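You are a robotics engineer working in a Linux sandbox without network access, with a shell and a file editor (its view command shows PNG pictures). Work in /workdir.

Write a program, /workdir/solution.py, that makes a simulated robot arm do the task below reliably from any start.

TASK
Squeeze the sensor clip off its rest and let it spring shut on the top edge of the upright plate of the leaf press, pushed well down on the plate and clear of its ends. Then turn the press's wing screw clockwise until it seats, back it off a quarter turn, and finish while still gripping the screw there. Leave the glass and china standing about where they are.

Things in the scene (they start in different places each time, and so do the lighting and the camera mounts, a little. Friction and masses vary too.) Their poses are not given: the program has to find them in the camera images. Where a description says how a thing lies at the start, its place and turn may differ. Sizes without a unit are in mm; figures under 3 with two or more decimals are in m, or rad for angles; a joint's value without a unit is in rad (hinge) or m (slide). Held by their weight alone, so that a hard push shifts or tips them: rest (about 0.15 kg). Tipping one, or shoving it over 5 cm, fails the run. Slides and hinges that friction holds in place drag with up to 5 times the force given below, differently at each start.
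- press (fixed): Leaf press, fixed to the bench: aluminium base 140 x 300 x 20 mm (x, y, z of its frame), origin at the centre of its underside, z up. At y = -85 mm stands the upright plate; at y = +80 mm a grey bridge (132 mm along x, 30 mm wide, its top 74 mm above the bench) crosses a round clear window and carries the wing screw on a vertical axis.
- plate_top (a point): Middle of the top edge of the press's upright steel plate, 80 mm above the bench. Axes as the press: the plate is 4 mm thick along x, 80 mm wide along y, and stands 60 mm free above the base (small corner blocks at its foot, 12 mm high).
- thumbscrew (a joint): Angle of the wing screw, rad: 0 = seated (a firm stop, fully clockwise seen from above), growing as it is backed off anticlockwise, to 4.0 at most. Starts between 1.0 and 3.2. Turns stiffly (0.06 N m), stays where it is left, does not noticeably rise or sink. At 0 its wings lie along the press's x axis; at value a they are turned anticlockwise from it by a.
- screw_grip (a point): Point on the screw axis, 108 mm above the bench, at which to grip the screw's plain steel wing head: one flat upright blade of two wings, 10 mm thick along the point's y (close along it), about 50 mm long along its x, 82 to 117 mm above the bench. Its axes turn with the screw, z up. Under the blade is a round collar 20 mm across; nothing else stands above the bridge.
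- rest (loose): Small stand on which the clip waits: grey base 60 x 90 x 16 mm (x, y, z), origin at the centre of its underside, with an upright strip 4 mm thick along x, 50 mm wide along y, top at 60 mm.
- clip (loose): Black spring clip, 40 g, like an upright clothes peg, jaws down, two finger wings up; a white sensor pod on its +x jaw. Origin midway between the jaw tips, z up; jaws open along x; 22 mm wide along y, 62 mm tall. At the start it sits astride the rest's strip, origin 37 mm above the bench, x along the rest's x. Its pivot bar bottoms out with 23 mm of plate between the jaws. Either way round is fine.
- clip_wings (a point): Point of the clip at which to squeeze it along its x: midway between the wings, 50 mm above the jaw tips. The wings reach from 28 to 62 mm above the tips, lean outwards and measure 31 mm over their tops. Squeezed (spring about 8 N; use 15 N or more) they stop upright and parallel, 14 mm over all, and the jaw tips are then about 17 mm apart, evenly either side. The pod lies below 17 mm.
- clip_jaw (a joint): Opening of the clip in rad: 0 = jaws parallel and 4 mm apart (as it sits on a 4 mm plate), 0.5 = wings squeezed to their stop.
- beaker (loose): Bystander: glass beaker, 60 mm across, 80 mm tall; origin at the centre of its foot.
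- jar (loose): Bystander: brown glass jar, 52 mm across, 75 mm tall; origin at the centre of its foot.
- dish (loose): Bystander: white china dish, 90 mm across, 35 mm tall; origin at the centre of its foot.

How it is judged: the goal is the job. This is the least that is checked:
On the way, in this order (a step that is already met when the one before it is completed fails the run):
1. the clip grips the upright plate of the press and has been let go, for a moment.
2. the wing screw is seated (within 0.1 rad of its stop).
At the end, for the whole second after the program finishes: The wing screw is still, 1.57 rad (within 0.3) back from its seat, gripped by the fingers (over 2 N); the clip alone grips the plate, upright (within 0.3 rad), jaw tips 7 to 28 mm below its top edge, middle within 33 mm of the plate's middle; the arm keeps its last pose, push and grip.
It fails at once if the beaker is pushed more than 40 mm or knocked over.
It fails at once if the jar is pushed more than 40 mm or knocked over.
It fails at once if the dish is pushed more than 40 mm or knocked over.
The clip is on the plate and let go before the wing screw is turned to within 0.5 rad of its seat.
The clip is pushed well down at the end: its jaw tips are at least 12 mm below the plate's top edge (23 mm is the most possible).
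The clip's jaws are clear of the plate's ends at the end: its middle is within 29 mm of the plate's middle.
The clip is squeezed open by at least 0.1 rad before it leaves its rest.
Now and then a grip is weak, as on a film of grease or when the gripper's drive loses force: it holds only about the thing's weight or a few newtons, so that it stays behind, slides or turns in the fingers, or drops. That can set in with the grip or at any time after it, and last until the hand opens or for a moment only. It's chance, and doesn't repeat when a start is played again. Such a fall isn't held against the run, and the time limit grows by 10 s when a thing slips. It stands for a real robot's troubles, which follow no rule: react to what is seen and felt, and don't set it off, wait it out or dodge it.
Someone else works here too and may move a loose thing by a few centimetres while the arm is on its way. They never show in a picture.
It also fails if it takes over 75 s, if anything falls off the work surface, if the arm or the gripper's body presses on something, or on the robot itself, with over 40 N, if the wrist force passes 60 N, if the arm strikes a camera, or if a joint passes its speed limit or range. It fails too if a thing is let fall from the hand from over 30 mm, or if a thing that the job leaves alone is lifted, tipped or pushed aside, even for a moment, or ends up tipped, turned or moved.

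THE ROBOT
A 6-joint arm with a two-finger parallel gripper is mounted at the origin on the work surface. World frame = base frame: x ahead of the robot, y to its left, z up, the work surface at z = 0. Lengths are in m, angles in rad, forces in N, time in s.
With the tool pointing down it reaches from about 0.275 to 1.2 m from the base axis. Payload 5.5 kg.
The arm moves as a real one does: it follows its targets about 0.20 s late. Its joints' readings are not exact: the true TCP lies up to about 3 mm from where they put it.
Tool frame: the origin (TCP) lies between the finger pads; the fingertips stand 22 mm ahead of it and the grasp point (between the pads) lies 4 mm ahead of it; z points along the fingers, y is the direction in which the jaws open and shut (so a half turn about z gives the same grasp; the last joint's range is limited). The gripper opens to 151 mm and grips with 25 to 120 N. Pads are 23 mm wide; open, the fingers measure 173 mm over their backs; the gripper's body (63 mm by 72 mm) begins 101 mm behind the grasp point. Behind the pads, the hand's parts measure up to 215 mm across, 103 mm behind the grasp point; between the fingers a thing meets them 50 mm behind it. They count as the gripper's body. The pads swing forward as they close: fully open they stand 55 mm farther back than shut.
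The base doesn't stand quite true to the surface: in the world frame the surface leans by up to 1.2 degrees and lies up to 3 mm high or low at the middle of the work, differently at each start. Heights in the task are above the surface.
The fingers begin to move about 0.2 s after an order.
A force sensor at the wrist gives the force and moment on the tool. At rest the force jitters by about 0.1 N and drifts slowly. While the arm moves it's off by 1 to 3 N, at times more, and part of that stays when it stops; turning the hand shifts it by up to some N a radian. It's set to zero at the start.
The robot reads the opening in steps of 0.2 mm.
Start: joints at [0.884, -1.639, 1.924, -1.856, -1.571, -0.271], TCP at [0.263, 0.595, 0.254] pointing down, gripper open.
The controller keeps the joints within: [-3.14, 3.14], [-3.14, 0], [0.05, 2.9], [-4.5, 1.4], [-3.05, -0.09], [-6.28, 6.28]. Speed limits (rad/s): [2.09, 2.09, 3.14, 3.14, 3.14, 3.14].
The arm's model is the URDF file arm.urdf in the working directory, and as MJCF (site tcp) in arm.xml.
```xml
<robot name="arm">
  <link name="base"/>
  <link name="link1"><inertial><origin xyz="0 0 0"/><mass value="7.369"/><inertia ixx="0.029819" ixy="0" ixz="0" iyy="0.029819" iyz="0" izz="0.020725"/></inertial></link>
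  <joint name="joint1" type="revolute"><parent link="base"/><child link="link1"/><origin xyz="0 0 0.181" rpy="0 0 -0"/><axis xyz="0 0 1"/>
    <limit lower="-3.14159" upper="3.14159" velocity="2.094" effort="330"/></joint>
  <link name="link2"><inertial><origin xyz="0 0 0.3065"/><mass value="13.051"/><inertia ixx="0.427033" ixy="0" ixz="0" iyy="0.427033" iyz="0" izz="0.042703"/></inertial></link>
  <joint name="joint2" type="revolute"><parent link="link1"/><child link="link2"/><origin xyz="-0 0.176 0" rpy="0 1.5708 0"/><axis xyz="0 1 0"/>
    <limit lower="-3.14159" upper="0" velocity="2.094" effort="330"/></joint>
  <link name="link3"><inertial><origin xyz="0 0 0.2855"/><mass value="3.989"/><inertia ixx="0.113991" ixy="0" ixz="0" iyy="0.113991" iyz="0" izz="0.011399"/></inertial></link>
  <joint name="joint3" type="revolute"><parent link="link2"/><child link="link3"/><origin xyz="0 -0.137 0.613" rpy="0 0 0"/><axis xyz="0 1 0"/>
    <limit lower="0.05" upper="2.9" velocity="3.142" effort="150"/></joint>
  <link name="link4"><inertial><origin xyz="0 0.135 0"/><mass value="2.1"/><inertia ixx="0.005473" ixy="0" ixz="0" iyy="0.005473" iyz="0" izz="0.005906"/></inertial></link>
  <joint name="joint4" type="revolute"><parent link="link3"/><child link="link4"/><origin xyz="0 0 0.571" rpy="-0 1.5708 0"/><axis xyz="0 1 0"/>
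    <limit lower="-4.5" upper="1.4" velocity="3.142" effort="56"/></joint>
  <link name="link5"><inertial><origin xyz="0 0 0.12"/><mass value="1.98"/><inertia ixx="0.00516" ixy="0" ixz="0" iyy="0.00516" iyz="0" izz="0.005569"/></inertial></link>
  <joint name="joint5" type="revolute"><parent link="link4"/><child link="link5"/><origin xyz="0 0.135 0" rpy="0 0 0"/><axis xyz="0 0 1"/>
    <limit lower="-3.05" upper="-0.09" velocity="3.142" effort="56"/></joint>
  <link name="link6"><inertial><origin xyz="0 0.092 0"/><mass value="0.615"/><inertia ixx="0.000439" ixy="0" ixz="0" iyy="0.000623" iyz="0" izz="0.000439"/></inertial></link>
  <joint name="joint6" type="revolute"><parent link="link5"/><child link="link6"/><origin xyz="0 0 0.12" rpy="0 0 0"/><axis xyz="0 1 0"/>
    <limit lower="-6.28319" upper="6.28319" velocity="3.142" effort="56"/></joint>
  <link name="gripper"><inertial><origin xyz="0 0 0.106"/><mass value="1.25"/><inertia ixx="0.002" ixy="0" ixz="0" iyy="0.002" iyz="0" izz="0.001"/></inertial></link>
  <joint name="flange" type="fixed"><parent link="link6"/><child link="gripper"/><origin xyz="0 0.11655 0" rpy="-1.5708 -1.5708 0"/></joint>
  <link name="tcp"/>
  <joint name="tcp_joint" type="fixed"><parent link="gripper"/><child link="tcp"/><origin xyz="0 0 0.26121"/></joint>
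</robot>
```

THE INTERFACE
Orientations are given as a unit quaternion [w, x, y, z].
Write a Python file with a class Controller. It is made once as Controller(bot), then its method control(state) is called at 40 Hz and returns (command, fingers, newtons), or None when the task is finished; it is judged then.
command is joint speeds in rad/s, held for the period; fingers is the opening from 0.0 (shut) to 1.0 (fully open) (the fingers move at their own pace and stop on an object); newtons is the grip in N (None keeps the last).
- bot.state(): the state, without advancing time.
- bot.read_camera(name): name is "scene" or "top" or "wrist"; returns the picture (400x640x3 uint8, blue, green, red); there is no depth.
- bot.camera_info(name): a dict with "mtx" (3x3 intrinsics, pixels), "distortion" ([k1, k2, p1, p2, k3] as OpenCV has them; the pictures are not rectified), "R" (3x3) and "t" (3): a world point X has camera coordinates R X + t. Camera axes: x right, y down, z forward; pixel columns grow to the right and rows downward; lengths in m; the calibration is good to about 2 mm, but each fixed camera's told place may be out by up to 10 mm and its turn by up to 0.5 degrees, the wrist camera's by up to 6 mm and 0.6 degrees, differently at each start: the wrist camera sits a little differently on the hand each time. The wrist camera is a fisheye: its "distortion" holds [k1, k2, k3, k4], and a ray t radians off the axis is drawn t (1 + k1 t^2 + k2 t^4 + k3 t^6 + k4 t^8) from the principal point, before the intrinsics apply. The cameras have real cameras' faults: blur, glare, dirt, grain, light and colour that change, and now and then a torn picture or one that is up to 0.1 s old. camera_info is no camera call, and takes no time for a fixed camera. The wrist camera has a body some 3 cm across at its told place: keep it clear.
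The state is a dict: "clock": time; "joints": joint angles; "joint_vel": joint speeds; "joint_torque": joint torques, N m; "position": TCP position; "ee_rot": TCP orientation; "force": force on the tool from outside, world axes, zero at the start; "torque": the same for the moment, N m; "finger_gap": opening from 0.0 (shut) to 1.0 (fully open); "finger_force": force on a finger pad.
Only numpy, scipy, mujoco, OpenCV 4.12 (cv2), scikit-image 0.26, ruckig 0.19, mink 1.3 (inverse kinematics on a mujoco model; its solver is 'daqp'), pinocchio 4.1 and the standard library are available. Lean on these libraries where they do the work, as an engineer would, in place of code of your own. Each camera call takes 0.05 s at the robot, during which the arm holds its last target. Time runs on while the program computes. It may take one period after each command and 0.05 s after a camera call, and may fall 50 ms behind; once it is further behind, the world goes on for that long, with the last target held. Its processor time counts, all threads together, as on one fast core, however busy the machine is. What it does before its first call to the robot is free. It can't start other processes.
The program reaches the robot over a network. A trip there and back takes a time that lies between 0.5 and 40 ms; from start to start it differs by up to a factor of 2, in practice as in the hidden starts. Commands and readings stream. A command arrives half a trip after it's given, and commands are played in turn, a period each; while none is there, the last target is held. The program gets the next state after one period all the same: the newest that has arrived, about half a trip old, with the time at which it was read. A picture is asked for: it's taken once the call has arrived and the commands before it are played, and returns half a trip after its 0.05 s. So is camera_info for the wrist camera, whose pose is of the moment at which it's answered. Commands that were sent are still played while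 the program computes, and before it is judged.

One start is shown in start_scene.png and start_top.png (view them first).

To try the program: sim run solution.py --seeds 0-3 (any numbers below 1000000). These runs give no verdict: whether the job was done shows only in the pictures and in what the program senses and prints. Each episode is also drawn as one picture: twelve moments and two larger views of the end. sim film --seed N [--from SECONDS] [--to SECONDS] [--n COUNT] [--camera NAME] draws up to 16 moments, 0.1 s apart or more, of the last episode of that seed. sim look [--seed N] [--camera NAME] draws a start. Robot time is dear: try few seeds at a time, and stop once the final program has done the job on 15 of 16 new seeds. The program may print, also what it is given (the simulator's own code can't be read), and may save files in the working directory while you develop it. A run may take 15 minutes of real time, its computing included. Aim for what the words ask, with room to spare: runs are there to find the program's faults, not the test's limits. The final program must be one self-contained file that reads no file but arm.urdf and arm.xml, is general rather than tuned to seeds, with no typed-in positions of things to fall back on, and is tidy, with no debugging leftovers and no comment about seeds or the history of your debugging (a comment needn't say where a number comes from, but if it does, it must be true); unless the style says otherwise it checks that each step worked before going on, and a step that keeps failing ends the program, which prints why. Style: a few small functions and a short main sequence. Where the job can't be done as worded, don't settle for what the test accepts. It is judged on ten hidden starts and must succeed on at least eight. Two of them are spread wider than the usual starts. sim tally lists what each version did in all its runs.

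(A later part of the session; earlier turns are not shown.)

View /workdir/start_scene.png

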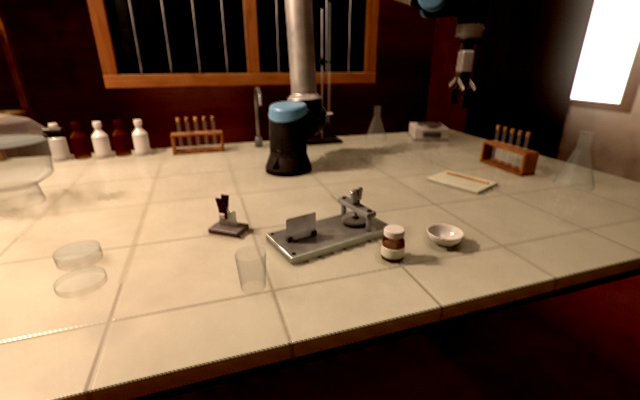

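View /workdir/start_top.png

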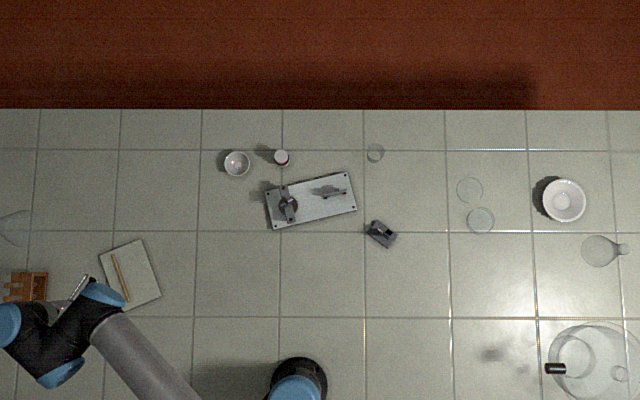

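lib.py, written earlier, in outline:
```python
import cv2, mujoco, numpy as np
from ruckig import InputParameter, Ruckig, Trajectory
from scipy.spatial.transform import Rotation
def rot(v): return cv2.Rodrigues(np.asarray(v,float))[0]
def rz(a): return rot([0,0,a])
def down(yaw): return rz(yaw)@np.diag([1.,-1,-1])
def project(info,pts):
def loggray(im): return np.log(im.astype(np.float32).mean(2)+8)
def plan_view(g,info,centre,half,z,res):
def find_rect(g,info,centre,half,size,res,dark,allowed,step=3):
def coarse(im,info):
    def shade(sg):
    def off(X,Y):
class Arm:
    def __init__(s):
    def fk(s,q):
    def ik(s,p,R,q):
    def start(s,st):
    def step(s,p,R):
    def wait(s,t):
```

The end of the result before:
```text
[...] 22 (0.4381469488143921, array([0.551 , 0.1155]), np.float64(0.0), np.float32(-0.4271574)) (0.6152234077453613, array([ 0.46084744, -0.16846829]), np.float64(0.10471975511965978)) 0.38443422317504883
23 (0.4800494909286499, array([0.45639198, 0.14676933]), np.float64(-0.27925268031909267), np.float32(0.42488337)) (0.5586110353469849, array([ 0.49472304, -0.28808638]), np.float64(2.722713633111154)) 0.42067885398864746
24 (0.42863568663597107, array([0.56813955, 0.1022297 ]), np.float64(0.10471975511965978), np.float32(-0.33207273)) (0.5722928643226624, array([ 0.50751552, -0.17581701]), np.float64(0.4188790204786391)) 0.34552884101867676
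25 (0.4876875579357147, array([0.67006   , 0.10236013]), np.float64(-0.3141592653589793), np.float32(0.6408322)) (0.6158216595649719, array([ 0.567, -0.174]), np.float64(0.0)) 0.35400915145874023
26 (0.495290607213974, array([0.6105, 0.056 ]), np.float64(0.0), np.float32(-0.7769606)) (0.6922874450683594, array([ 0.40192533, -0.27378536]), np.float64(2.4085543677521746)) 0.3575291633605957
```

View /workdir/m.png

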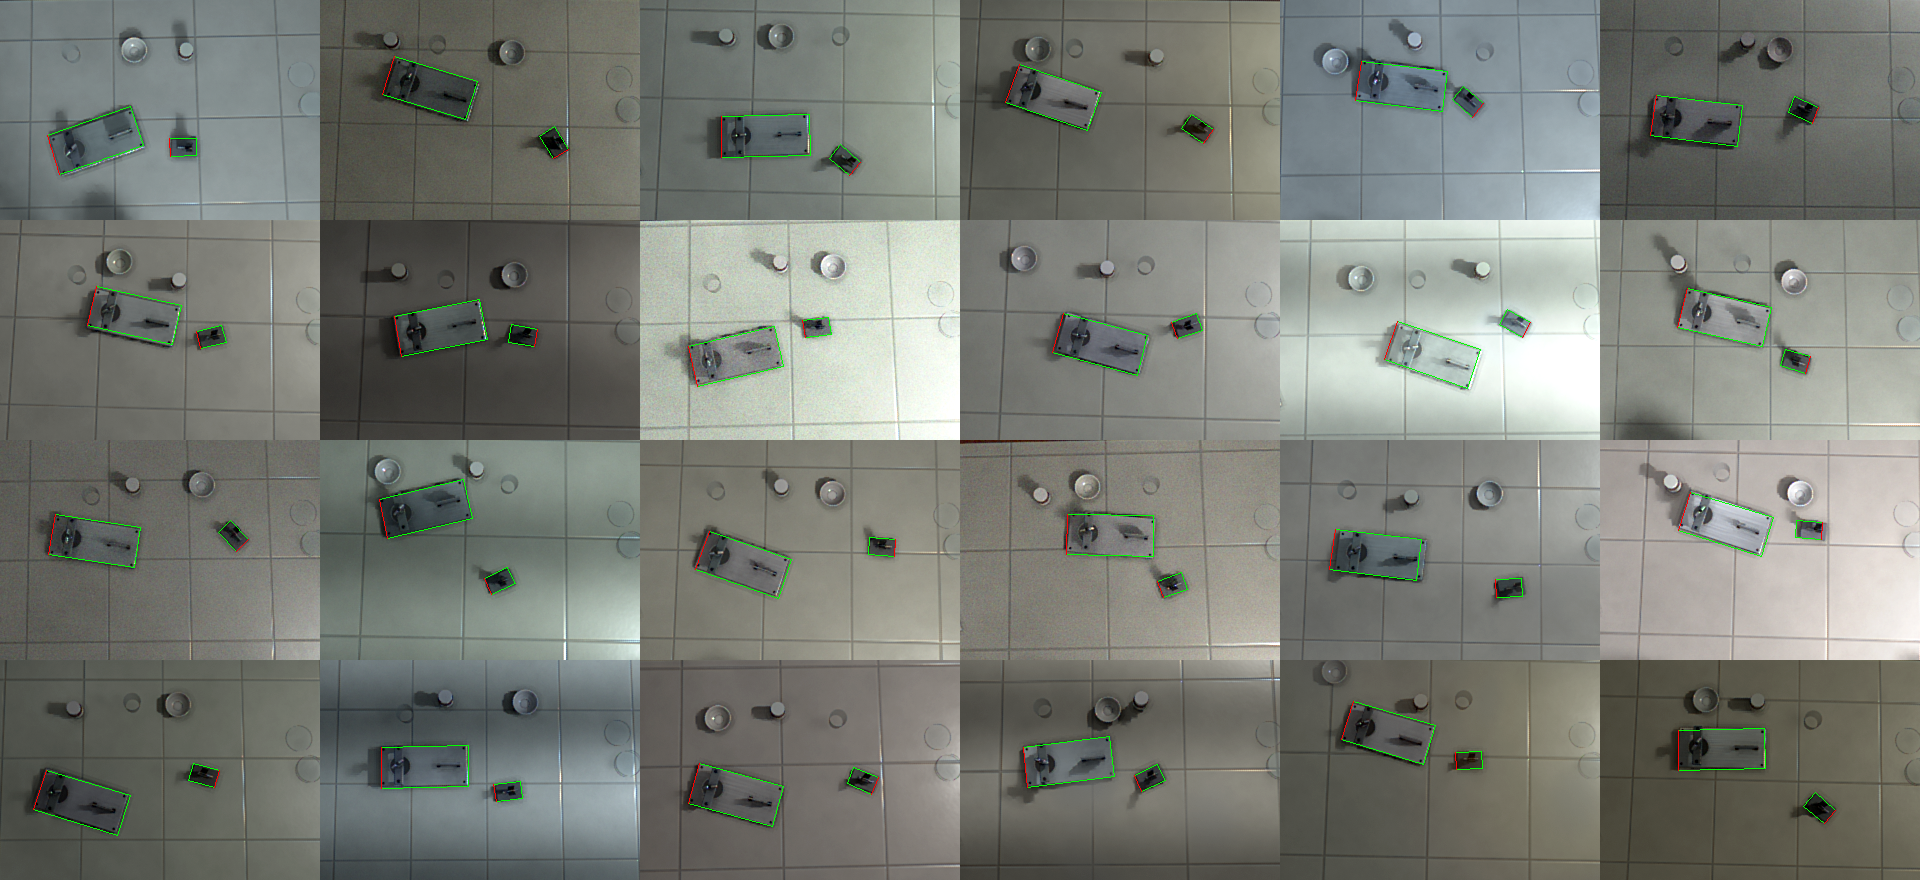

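```bash
cd /workdir; cat > probe1_body.py <<'E'
import pickle,time
class Controller:
    def __init__(s,bot):
        s.bot=bot; s.a=Arm(); s.g=s.run(); next(s.g)
    def control(s,st):
        try: return s.g.send(st)
        except StopIteration: return None
    def run(s):
        a=s.a; st=yield
        a.start(st); np.set_printoptions(precision=4,suppress=True)
        D={'v':[]}
        for n in ('top','scene'): D[n]=(s.bot.read_camera(n),s.bot.camera_info(n))
        D['c']=P,Rs=coarse(*D['top']); print(D['c'])
        def look(tag):
            yield from a.wait(.5)
            im=s.bot.read_camera('wrist'); info=s.bot.camera_info('wrist'); st=s.bot.state()
            D['v'].append((tag,im,info,st)); print(tag,st['clock'],st['position']-a.p,st['joints']-a.q,st['force'],st['torque'])
        cam=np.array([.0814,-.025,-.2014])
        def at(pt,yaw,tilt,dist,ahead=0.03):
            R=down(yaw)@rot([0,tilt,0]); return pt-R@np.array([ahead,0,dist]),R
        o=np.array([*P[1],0]); y=P[2]; y=(y+np.pi)%(2*np.pi)-np.pi; Rp=rz(y)
        scr=o+Rp@[0,.08,.1]; pl=o+Rp@[0,-.085,.08]
        for tag,args in (('press',(o+[0,0,.08],y,0,.07,.05)),('press',(o+[0,0,.08],y+np.pi,0,.07,.05)),('screw',(scr,y+np.pi/2,0,.03)),('plate',(pl,y+np.pi/2,0,.05,0.02)),('presst',(o+[0,0,.08],y,-0.5,.08,.05))):
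            if tag=='press' and args[1]>y+1: yield from a.move(*at(args[0],y+np.pi/2,0,.07,.05)); yield from look('press')
            yield from a.move(*at(*args)); yield from look(tag)
        c=np.array([*Rs[1],.09]); y=(Rs[2]+np.pi/2)%np.pi-np.pi/2
        for args in ((c,y,0,.03,.04),(c,y+np.pi/2,0,.03,.04),(c,y+np.pi/2,0,.0,.0),(c,y+np.pi/2,0.7,-.03,.07)):
            yield from a.move(*at(*args)); yield from look('clip')
        pickle.dump(D,open(f'd/p1_{int(time.time()*10)}.pkl','wb'))
E
cat lib.py probe1_body.py > probe1.py; sim run probe1.py --seeds 1-2; ls d
```

```text
seed 1: ran (20.92 s, 0.51 s of it while the program computed)
  peaks (forces smoothed over 0.04 s; joint_speed as a share of its limit): {'wrist_N': 3.05, 'joint_speed': 0.67}
  printed:
    ((0.44661566615104675, array([0.4373, 0.1496]), np.float64(0.3141592653589793), np.float32(-0.27137136)), (0.5442823171615601, array([ 0.408, -0.15 ]), np.float64(0.0)))
    press 3.0583 [0. 0. 0.] [ 0.0001 -0.     -0.      0.      0.      0.    ] [-0.2464  0.2039 -0.0824] [ 0.0167 -0.004   0.0049]
    press 5.2833 [-0.  0.  0.] [ 0.     -0.     -0.      0.     -0.      0.0001] [0.1831 0.373  0.1308] [ 0.001  -0.0076 -0.0051]
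    press 7.5167 [ 0. -0.  0.] [-0.     -0.      0.      0.     -0.      0.0001] [-0.252   0.484   0.1036] [ 0.0007 -0.0116 -0.0076]
    screw 9.7417 [-0. -0. -0.] [-0.      0.      0.      0.      0.     -0.0001] [0.2864 0.4148 0.294 ] [ 0.0127 -0.0017  0.0026]
    plate 10.9167 [-0.      0.0001  0.    ] [ 0.0002 -0.      0.      0.     -0.      0.0002] [ 0.4455  0.353  -0.056 ] [-0.0085 -0.0028 -0.0133]
    presst 13.2167 [-0. -0. -0.] [ 0.     -0.      0.     -0.     -0.     -0.0001] [ 0.0648 -0.1008  0.1645] [ 0.479  -1.4188 -0.0048]
    clip 14.9667 [0. 0. 0.] [ 0.0002  0.0001 -0.      0.0001 -0.0001  0.0001] [-0.2574  0.3016  0.0466] [ 0.007  -0.0058  0.008 ]
    clip 17.1917 [-0.  0.  0.] [-0.     -0.      0.      0.      0.      0.0001] [-0.0252  0.3129 -0.0134] [ 0.0017 -0.0031 -0.0013]
    clip 18.2917 [ 0. -0.  0.] [-0.0001 -0.     -0.0001  0.0001  0.     -0.0001] [0.1063 0.0644 0.057 ] [ 0.0161 -0.004   0.0046]
    clip 19.6167 [ 0. -0.  0.] [ 0.0001 -0.0002  0.0001 -0.0002 -0.0001  0.0002] [ 0.3068  0.0316 -0.1981] [-2.0149 -0.0245  0.0253]
seed 2: ran (21.72 s, 0.42 s of it while the program computed)
  peaks (forces smoothed over 0.04 s; joint_speed as a share of its limit): {'wrist_N': 3.08, 'joint_speed': 0.58}
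  printed:
    ((0.5457838773727417, array([0.6256, 0.0764]), np.float64(-0.27925268031909267), np.float32(0.29989886)), (0.6875597238540649, array([ 0.4438, -0.3535]), np.float64(2.0943951023931953)))
    press 3.275 [0. 0. 0.] [ 0. -0. -0. -0.  0. -0.] [-0.1828 -0.1949 -0.1689] [0.017  0.0027 0.003 ]
    press 5.5 [ 0. -0.  0.] [ 0.     -0.      0.     -0.      0.      0.0001] [-0.1301 -0.0564  0.031 ] [-0.0025 -0.01    0.0059]
    press 7.725 [ 0. -0.  0.] [-0.     -0.     -0.      0.     -0.      0.0001] [-0.2607  0.1318 -0.0559] [ 0.0072 -0.0053 -0.0017]
    screw 9.95 [ 0. -0.  0.] [-0.     -0.     -0.     -0.      0.     -0.0001] [-0.0932 -0.1507  0.0698] [ 0.0037 -0.0096 -0.0148]
    plate 11.1167 [0.     0.0001 0.    ] [ 0.0002  0.     -0.     -0.      0.      0.0002] [-0.0044 -0.273  -0.037 ] [ 0.0058 -0.0018  0.0055]
    presst 13.4167 [ 0. -0.  0.] [-0.     -0.     -0.     -0.     -0.     -0.0001] [-0.1946 -0.3378 -0.0262] [-0.4047 -1.4446 -0.0186]
    clip 15.6667 [0. 0. 0.] [ 0. -0. -0.  0. -0.  0.] [0.0421 0.1849 0.267 ] [ 0.001   0.005  -0.0005]
    clip 17.8833 [-0. -0.  0.] [-0.     -0.     -0.      0.      0.      0.0001] [ 0.0222 -0.1421 -0.1848] [ 0.0174  0.0025 -0.0083]
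    clip 18.9833 [-0. -0.  0.] [-0.0001 -0.0001 -0.      0.0001  0.     -0.0001] [-0.1387  0.0173 -0.036 ] [-0.0007 -0.0014  0.0035]
    clip 20.3083 [-0. -0.  0.] [ 0.0002 -0.0001 -0.     -0.0001 -0.0002  0.0003] [-0.1446 -0.1623 -0.134 ] [-1.0096  1.7546  0.0249]
seed 1 drawn, picture: /workdir/pics/film_3_1.png
seed 2 drawn, picture: /workdir/pics/film_3_2.png
2 run
p0.pkl
p1_17992230813.pkl
p1_17992230825.pkl
```

```bash
cd /workdir; cat > v1.py <<'E'
import pickle,glob,cv2,numpy as np
for k,f in enumerate(sorted(glob.glob('d/p1_*'))):
    D=pickle.load(open(f,'rb'))
    a=[cv2.resize(v[1][20:280,180:500],None,fx=2,fy=2,interpolation=cv2.INTER_CUBIC) for v in D['v'][:6]]
    b=[cv2.resize(v[1][110:250,280:400],None,fx=4,fy=4,interpolation=cv2.INTER_CUBIC) for v in D['v'][6:]]
    m=np.vstack([np.hstack(a[:3]),np.hstack(a[3:]),np.hstack(b)])
    cv2.imwrite(f'm{k}.png',((m/255.)**.7*255).astype(np.uint8))
    from scipy.spatial.transform import Rotation as Ro
    for v in D['v'][:2]:
        st=v[3];c=v[2];R=Ro.from_quat(st['ee_rot'],scalar_first=True).as_matrix();print(R.T@(-c['R'].T@c['t']-st['position']),(c['R']@R)[2],c['mtx'].ravel())
E
python v1.py
```

View /workdir/m0.png

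View /workdir/m1.png

```text
[ 0.08142518 -0.02494151 -0.20144819] [-3.07346291e-01  9.04464626e-05  9.51597735e-01] [213.91   0.   338.01   0.   214.27 203.65   0.     0.     1.  ]
[ 0.08142114 -0.0249378  -0.20145011] [-3.07333752e-01  8.18363200e-05  9.51601785e-01] [213.91   0.   338.01   0.   214.27 203.65   0.     0.     1.  ]
[ 0.08142455 -0.02495059 -0.20143026] [-3.07357960e-01  8.46551076e-05  9.51593967e-01] [213.91   0.   338.01   0.   214.27 203.65   0.     0.     1.  ]
[ 0.08142807 -0.02495219 -0.20144178] [-3.07340526e-01  9.04735225e-05  9.51599597e-01] [213.91   0.   338.01   0.   214.27 203.65   0.     0.     1.  ]
```

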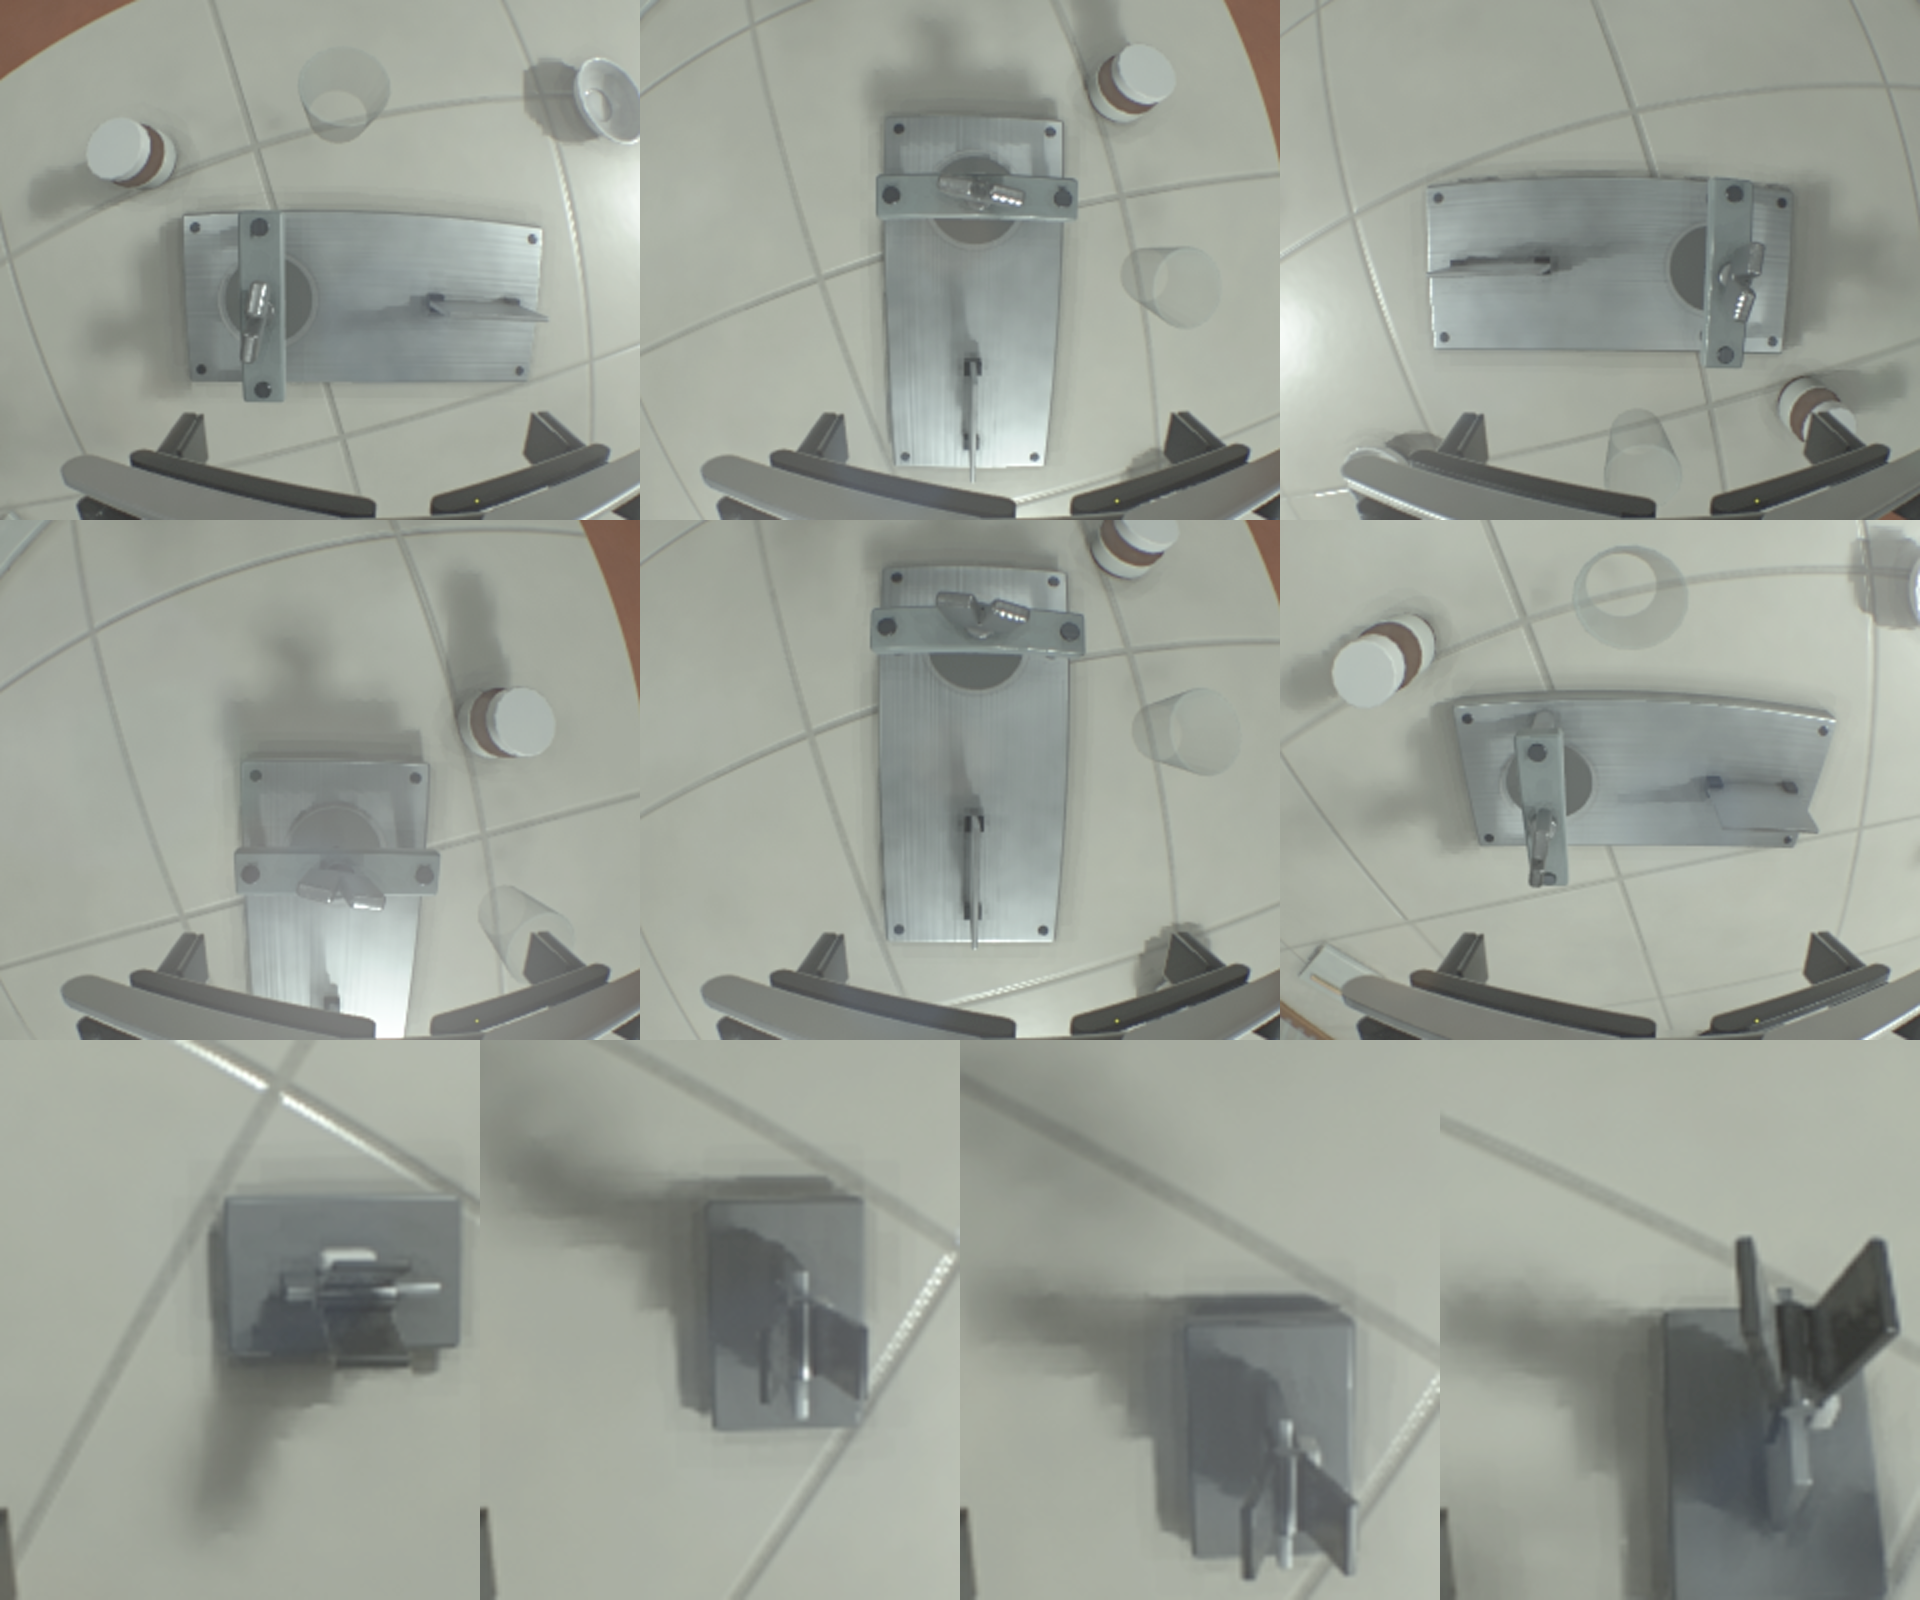

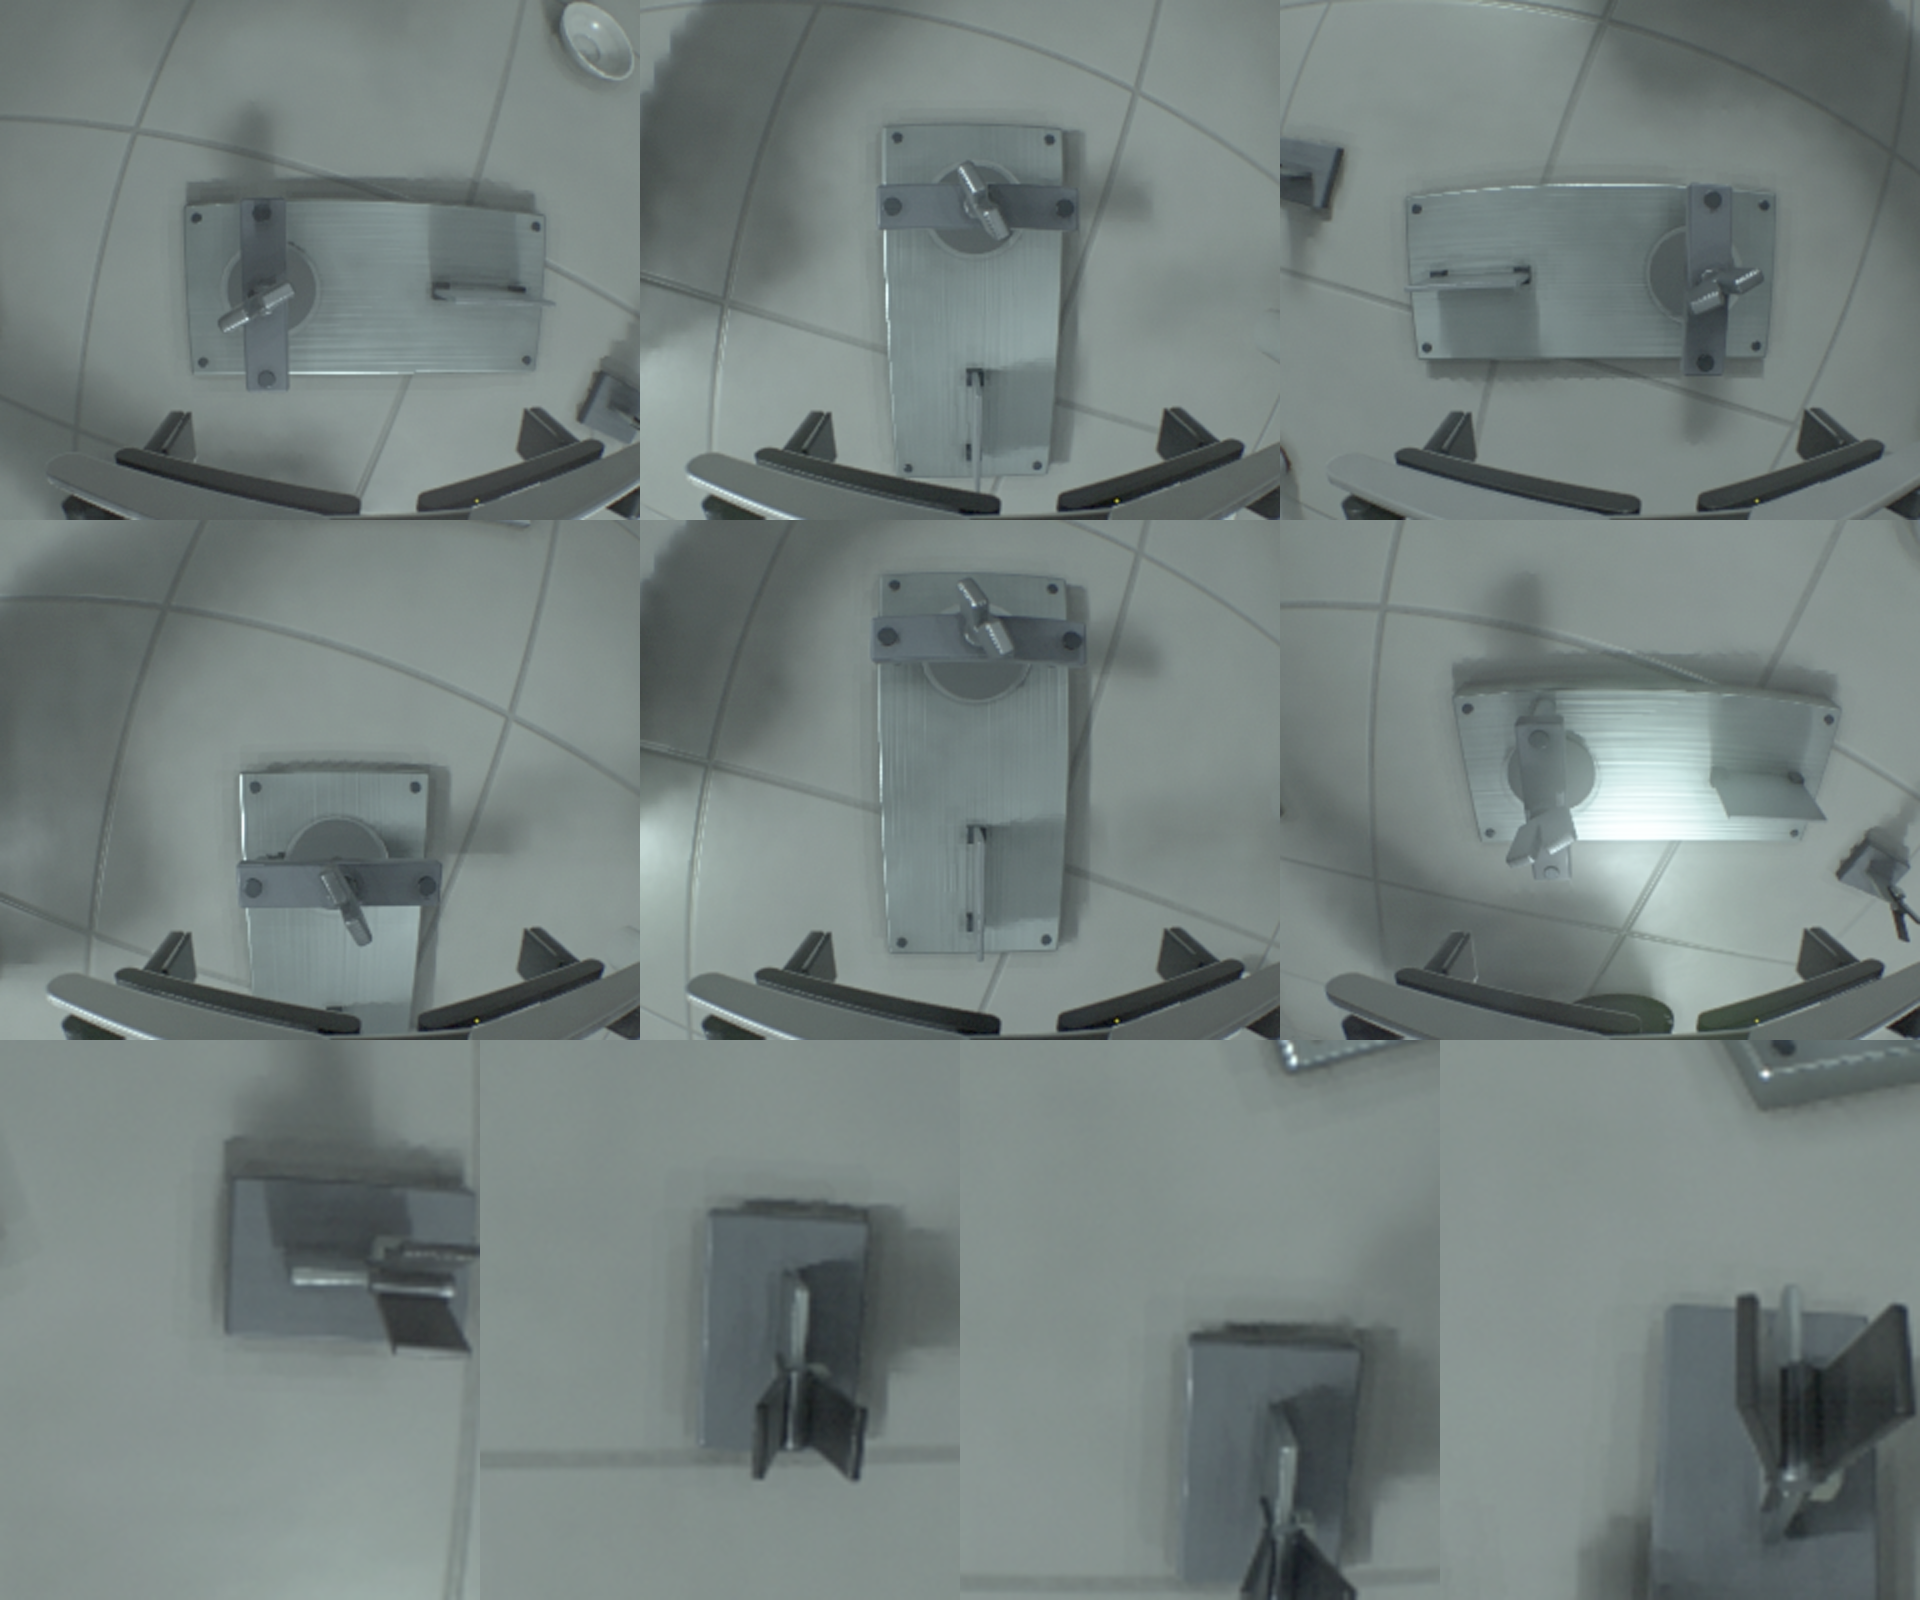

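```bash
cd /workdir; cat > t1.py <<'E'
from lib import *
import pickle,glob
from scipy.optimize import least_squares
from scipy.ndimage import map_coordinates
np.set_printoptions(precision=2,suppress=True,linewidth=150)
def bolts(g): return np.array([[sx*g[0],sy*g[1],g[2]] for sx in(1,-1) for sy in (1,-1)]+[[s*g[3],.08,g[4]] for s in (1,-1)])
G0=np.array([.058,.138,.022,.055,.077])
def corr(info,m):
    R=rot(m[3:]); return dict(info,R=R@info['R'],t=R@(info['t']-m[:3]))
def detect(im,info,pts):
    g=loggray(im); d=cv2.GaussianBlur(g,(0,0),3.2)-cv2.GaussianBlur(g,(0,0),1.6)
    uv=project(info,pts); c=uv.mean(0); best=(-9,)
    dd=np.minimum(cv2.dilate(d,np.ones((3,3))),.08)
    S=np.stack(np.meshgrid(*[np.arange(-24,25)]*2),-1).reshape(-1,1,2)
    for a in np.arange(-4,4.1,1):
      for k in (.97,1,1.03):
        u=((uv-c)@rz(np.radians(a))[:2,:2]*k+c).round().astype(int)+S
        s=dd[u[...,1],u[...,0]].sum(1); i=s.argmax()
        if s[i]>best[0]: best=(s[i],u[i])
    out=[]
    for x,y in best[1]:
        w=d[y-3:y+4,x-3:x+4]; j,i=np.unravel_index(w.argmax(),w.shape); x+=i-3;y+=j-3
        f=lambda a,b,c:.5*(a-c)/(a-2*b+c)
        out.append([x+f(*d[y,x-1:x+2]),y+f(*d[y-1:y+2,x]),d[y,x]])
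    return np.array(out)
for f in sorted(glob.glob('d/p1_*')):
    D=pickle.load(open(f,'rb')); P=D['c'][0]; x0=np.r_[P[1],0,0,0,P[2]]
    W=lambda x,g:bolts(g)@(rot([x[3],x[4],0])@rz(x[5])).T+x[:3]
    V=[D['v'][i] for i in (0,1,2,4,5)]
    obs=[detect(v[1],v[2],W(x0,G0)) for v in V]
    print(np.array(obs)[...,2])
    def res(z,free):
        x,m,g=z[:6],z[6:12],z[12:]
        return np.r_[np.ravel([project(corr(v[2],m),W(x,g))-o[:,:2] for v,o in zip(V,obs)])/.2,m[:3]/.004,m[3:]/.007,(g[2]-.022)/1e-4]
    r=least_squares(res,np.r_[x0,np.zeros(6),G0],args=(1,),loss='soft_l1',x_scale=.001)
    print(r.x*1000); print(r.fun[:60].reshape(5,12)*.2); print(np.sqrt(np.diag(np.linalg.inv(r.jac.T@r.jac)))*1000)
    D['x']=r.x; pickle.dump(D,open(f,'wb'))
E
python t1.py
```

```text
[[0.27 0.26 0.28 0.22 0.17 0.23]
 [0.26 0.27 0.29 0.24 0.16 0.21]
 [0.22 0.27 0.27 0.24 0.16 0.21]
 [0.25 0.37 0.27 0.28 0.14 0.19]
 [0.3  0.26 0.31 0.23 0.17 0.17]]
[ 607.94   65.13   -0.78   16.11   12.25 -285.07   -0.92   -6.01   -2.81    2.76    1.23    2.76   57.93  137.94   22.     56.51   75.72]
[[ 0.01 -0.03 -0.   -0.01 -0.01 -0.01 -0.02  0.07 -0.55 -0.14  0.52  0.98]
 [ 0.06  0.04 -0.02 -0.13  0.22 -0.16 -0.01  0.22 -0.19 -1.59  0.09  1.24]
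 [-0.18  0.11  0.06 -0.02  0.14  0.21 -0.23 -0.07 -0.02 -1.19  0.    0.06]
 [ 0.18  0.08  0.06 -0.25  0.28 -0.32  0.16  0.13 -1.6  -0.17 -0.8   1.15]
 [ 0.38 -0.26 -0.11  0.   -0.01  0.05  0.04 -0.02  0.08 -0.06 -0.97  0.98]]
[0.13 0.12 0.55 2.07 2.48 3.16 0.59 0.85 0.89 2.4  1.97 3.   0.2  0.42 0.1  0.23 0.79]
[[0.26 0.25 0.24 0.23 0.15 0.1 ]
 [0.28 0.26 0.27 0.21 0.16 0.14]
 [0.27 0.3  0.26 0.3  0.18 0.18]
 [0.3  0.29 0.27 0.28 0.18 0.17]
 [0.27 0.24 0.19 0.19 0.06 0.09]]
[438.88 124.19   0.9    0.     9.97 310.83   6.1   -4.21   5.42  -3.61   3.35  -8.6   56.9  135.73  22.    55.11  71.04]
[[-0.07  0.25  0.24  0.01  0.28 -0.18 -0.13  0.06  0.33 -0.6  -8.    2.16]
 [-0.11 -0.18  0.08  0.13 -0.01  0.12 -0.21  0.16 -2.98 -1.77  0.38  0.08]
 [ 0.13  0.03 -0.06  0.11 -0.24 -0.09  0.32 -0.03  0.04  0.13 -0.78  0.22]
 [-0.27 -0.88  0.13 -0.26 -0.19 -0.34 -0.17 -0.79  0.13  0.24  0.81  0.07]
 [-0.02  0.05  0.12  0.11  0.13 -0.29 -0.03 -0.12  0.78 -0.06 -1.25  0.79]]
[0.15 0.13 0.6  2.61 3.15 3.62 0.69 1.07 0.95 2.88 2.14 3.53 0.2  0.45 0.1  0.25 0.86]
```

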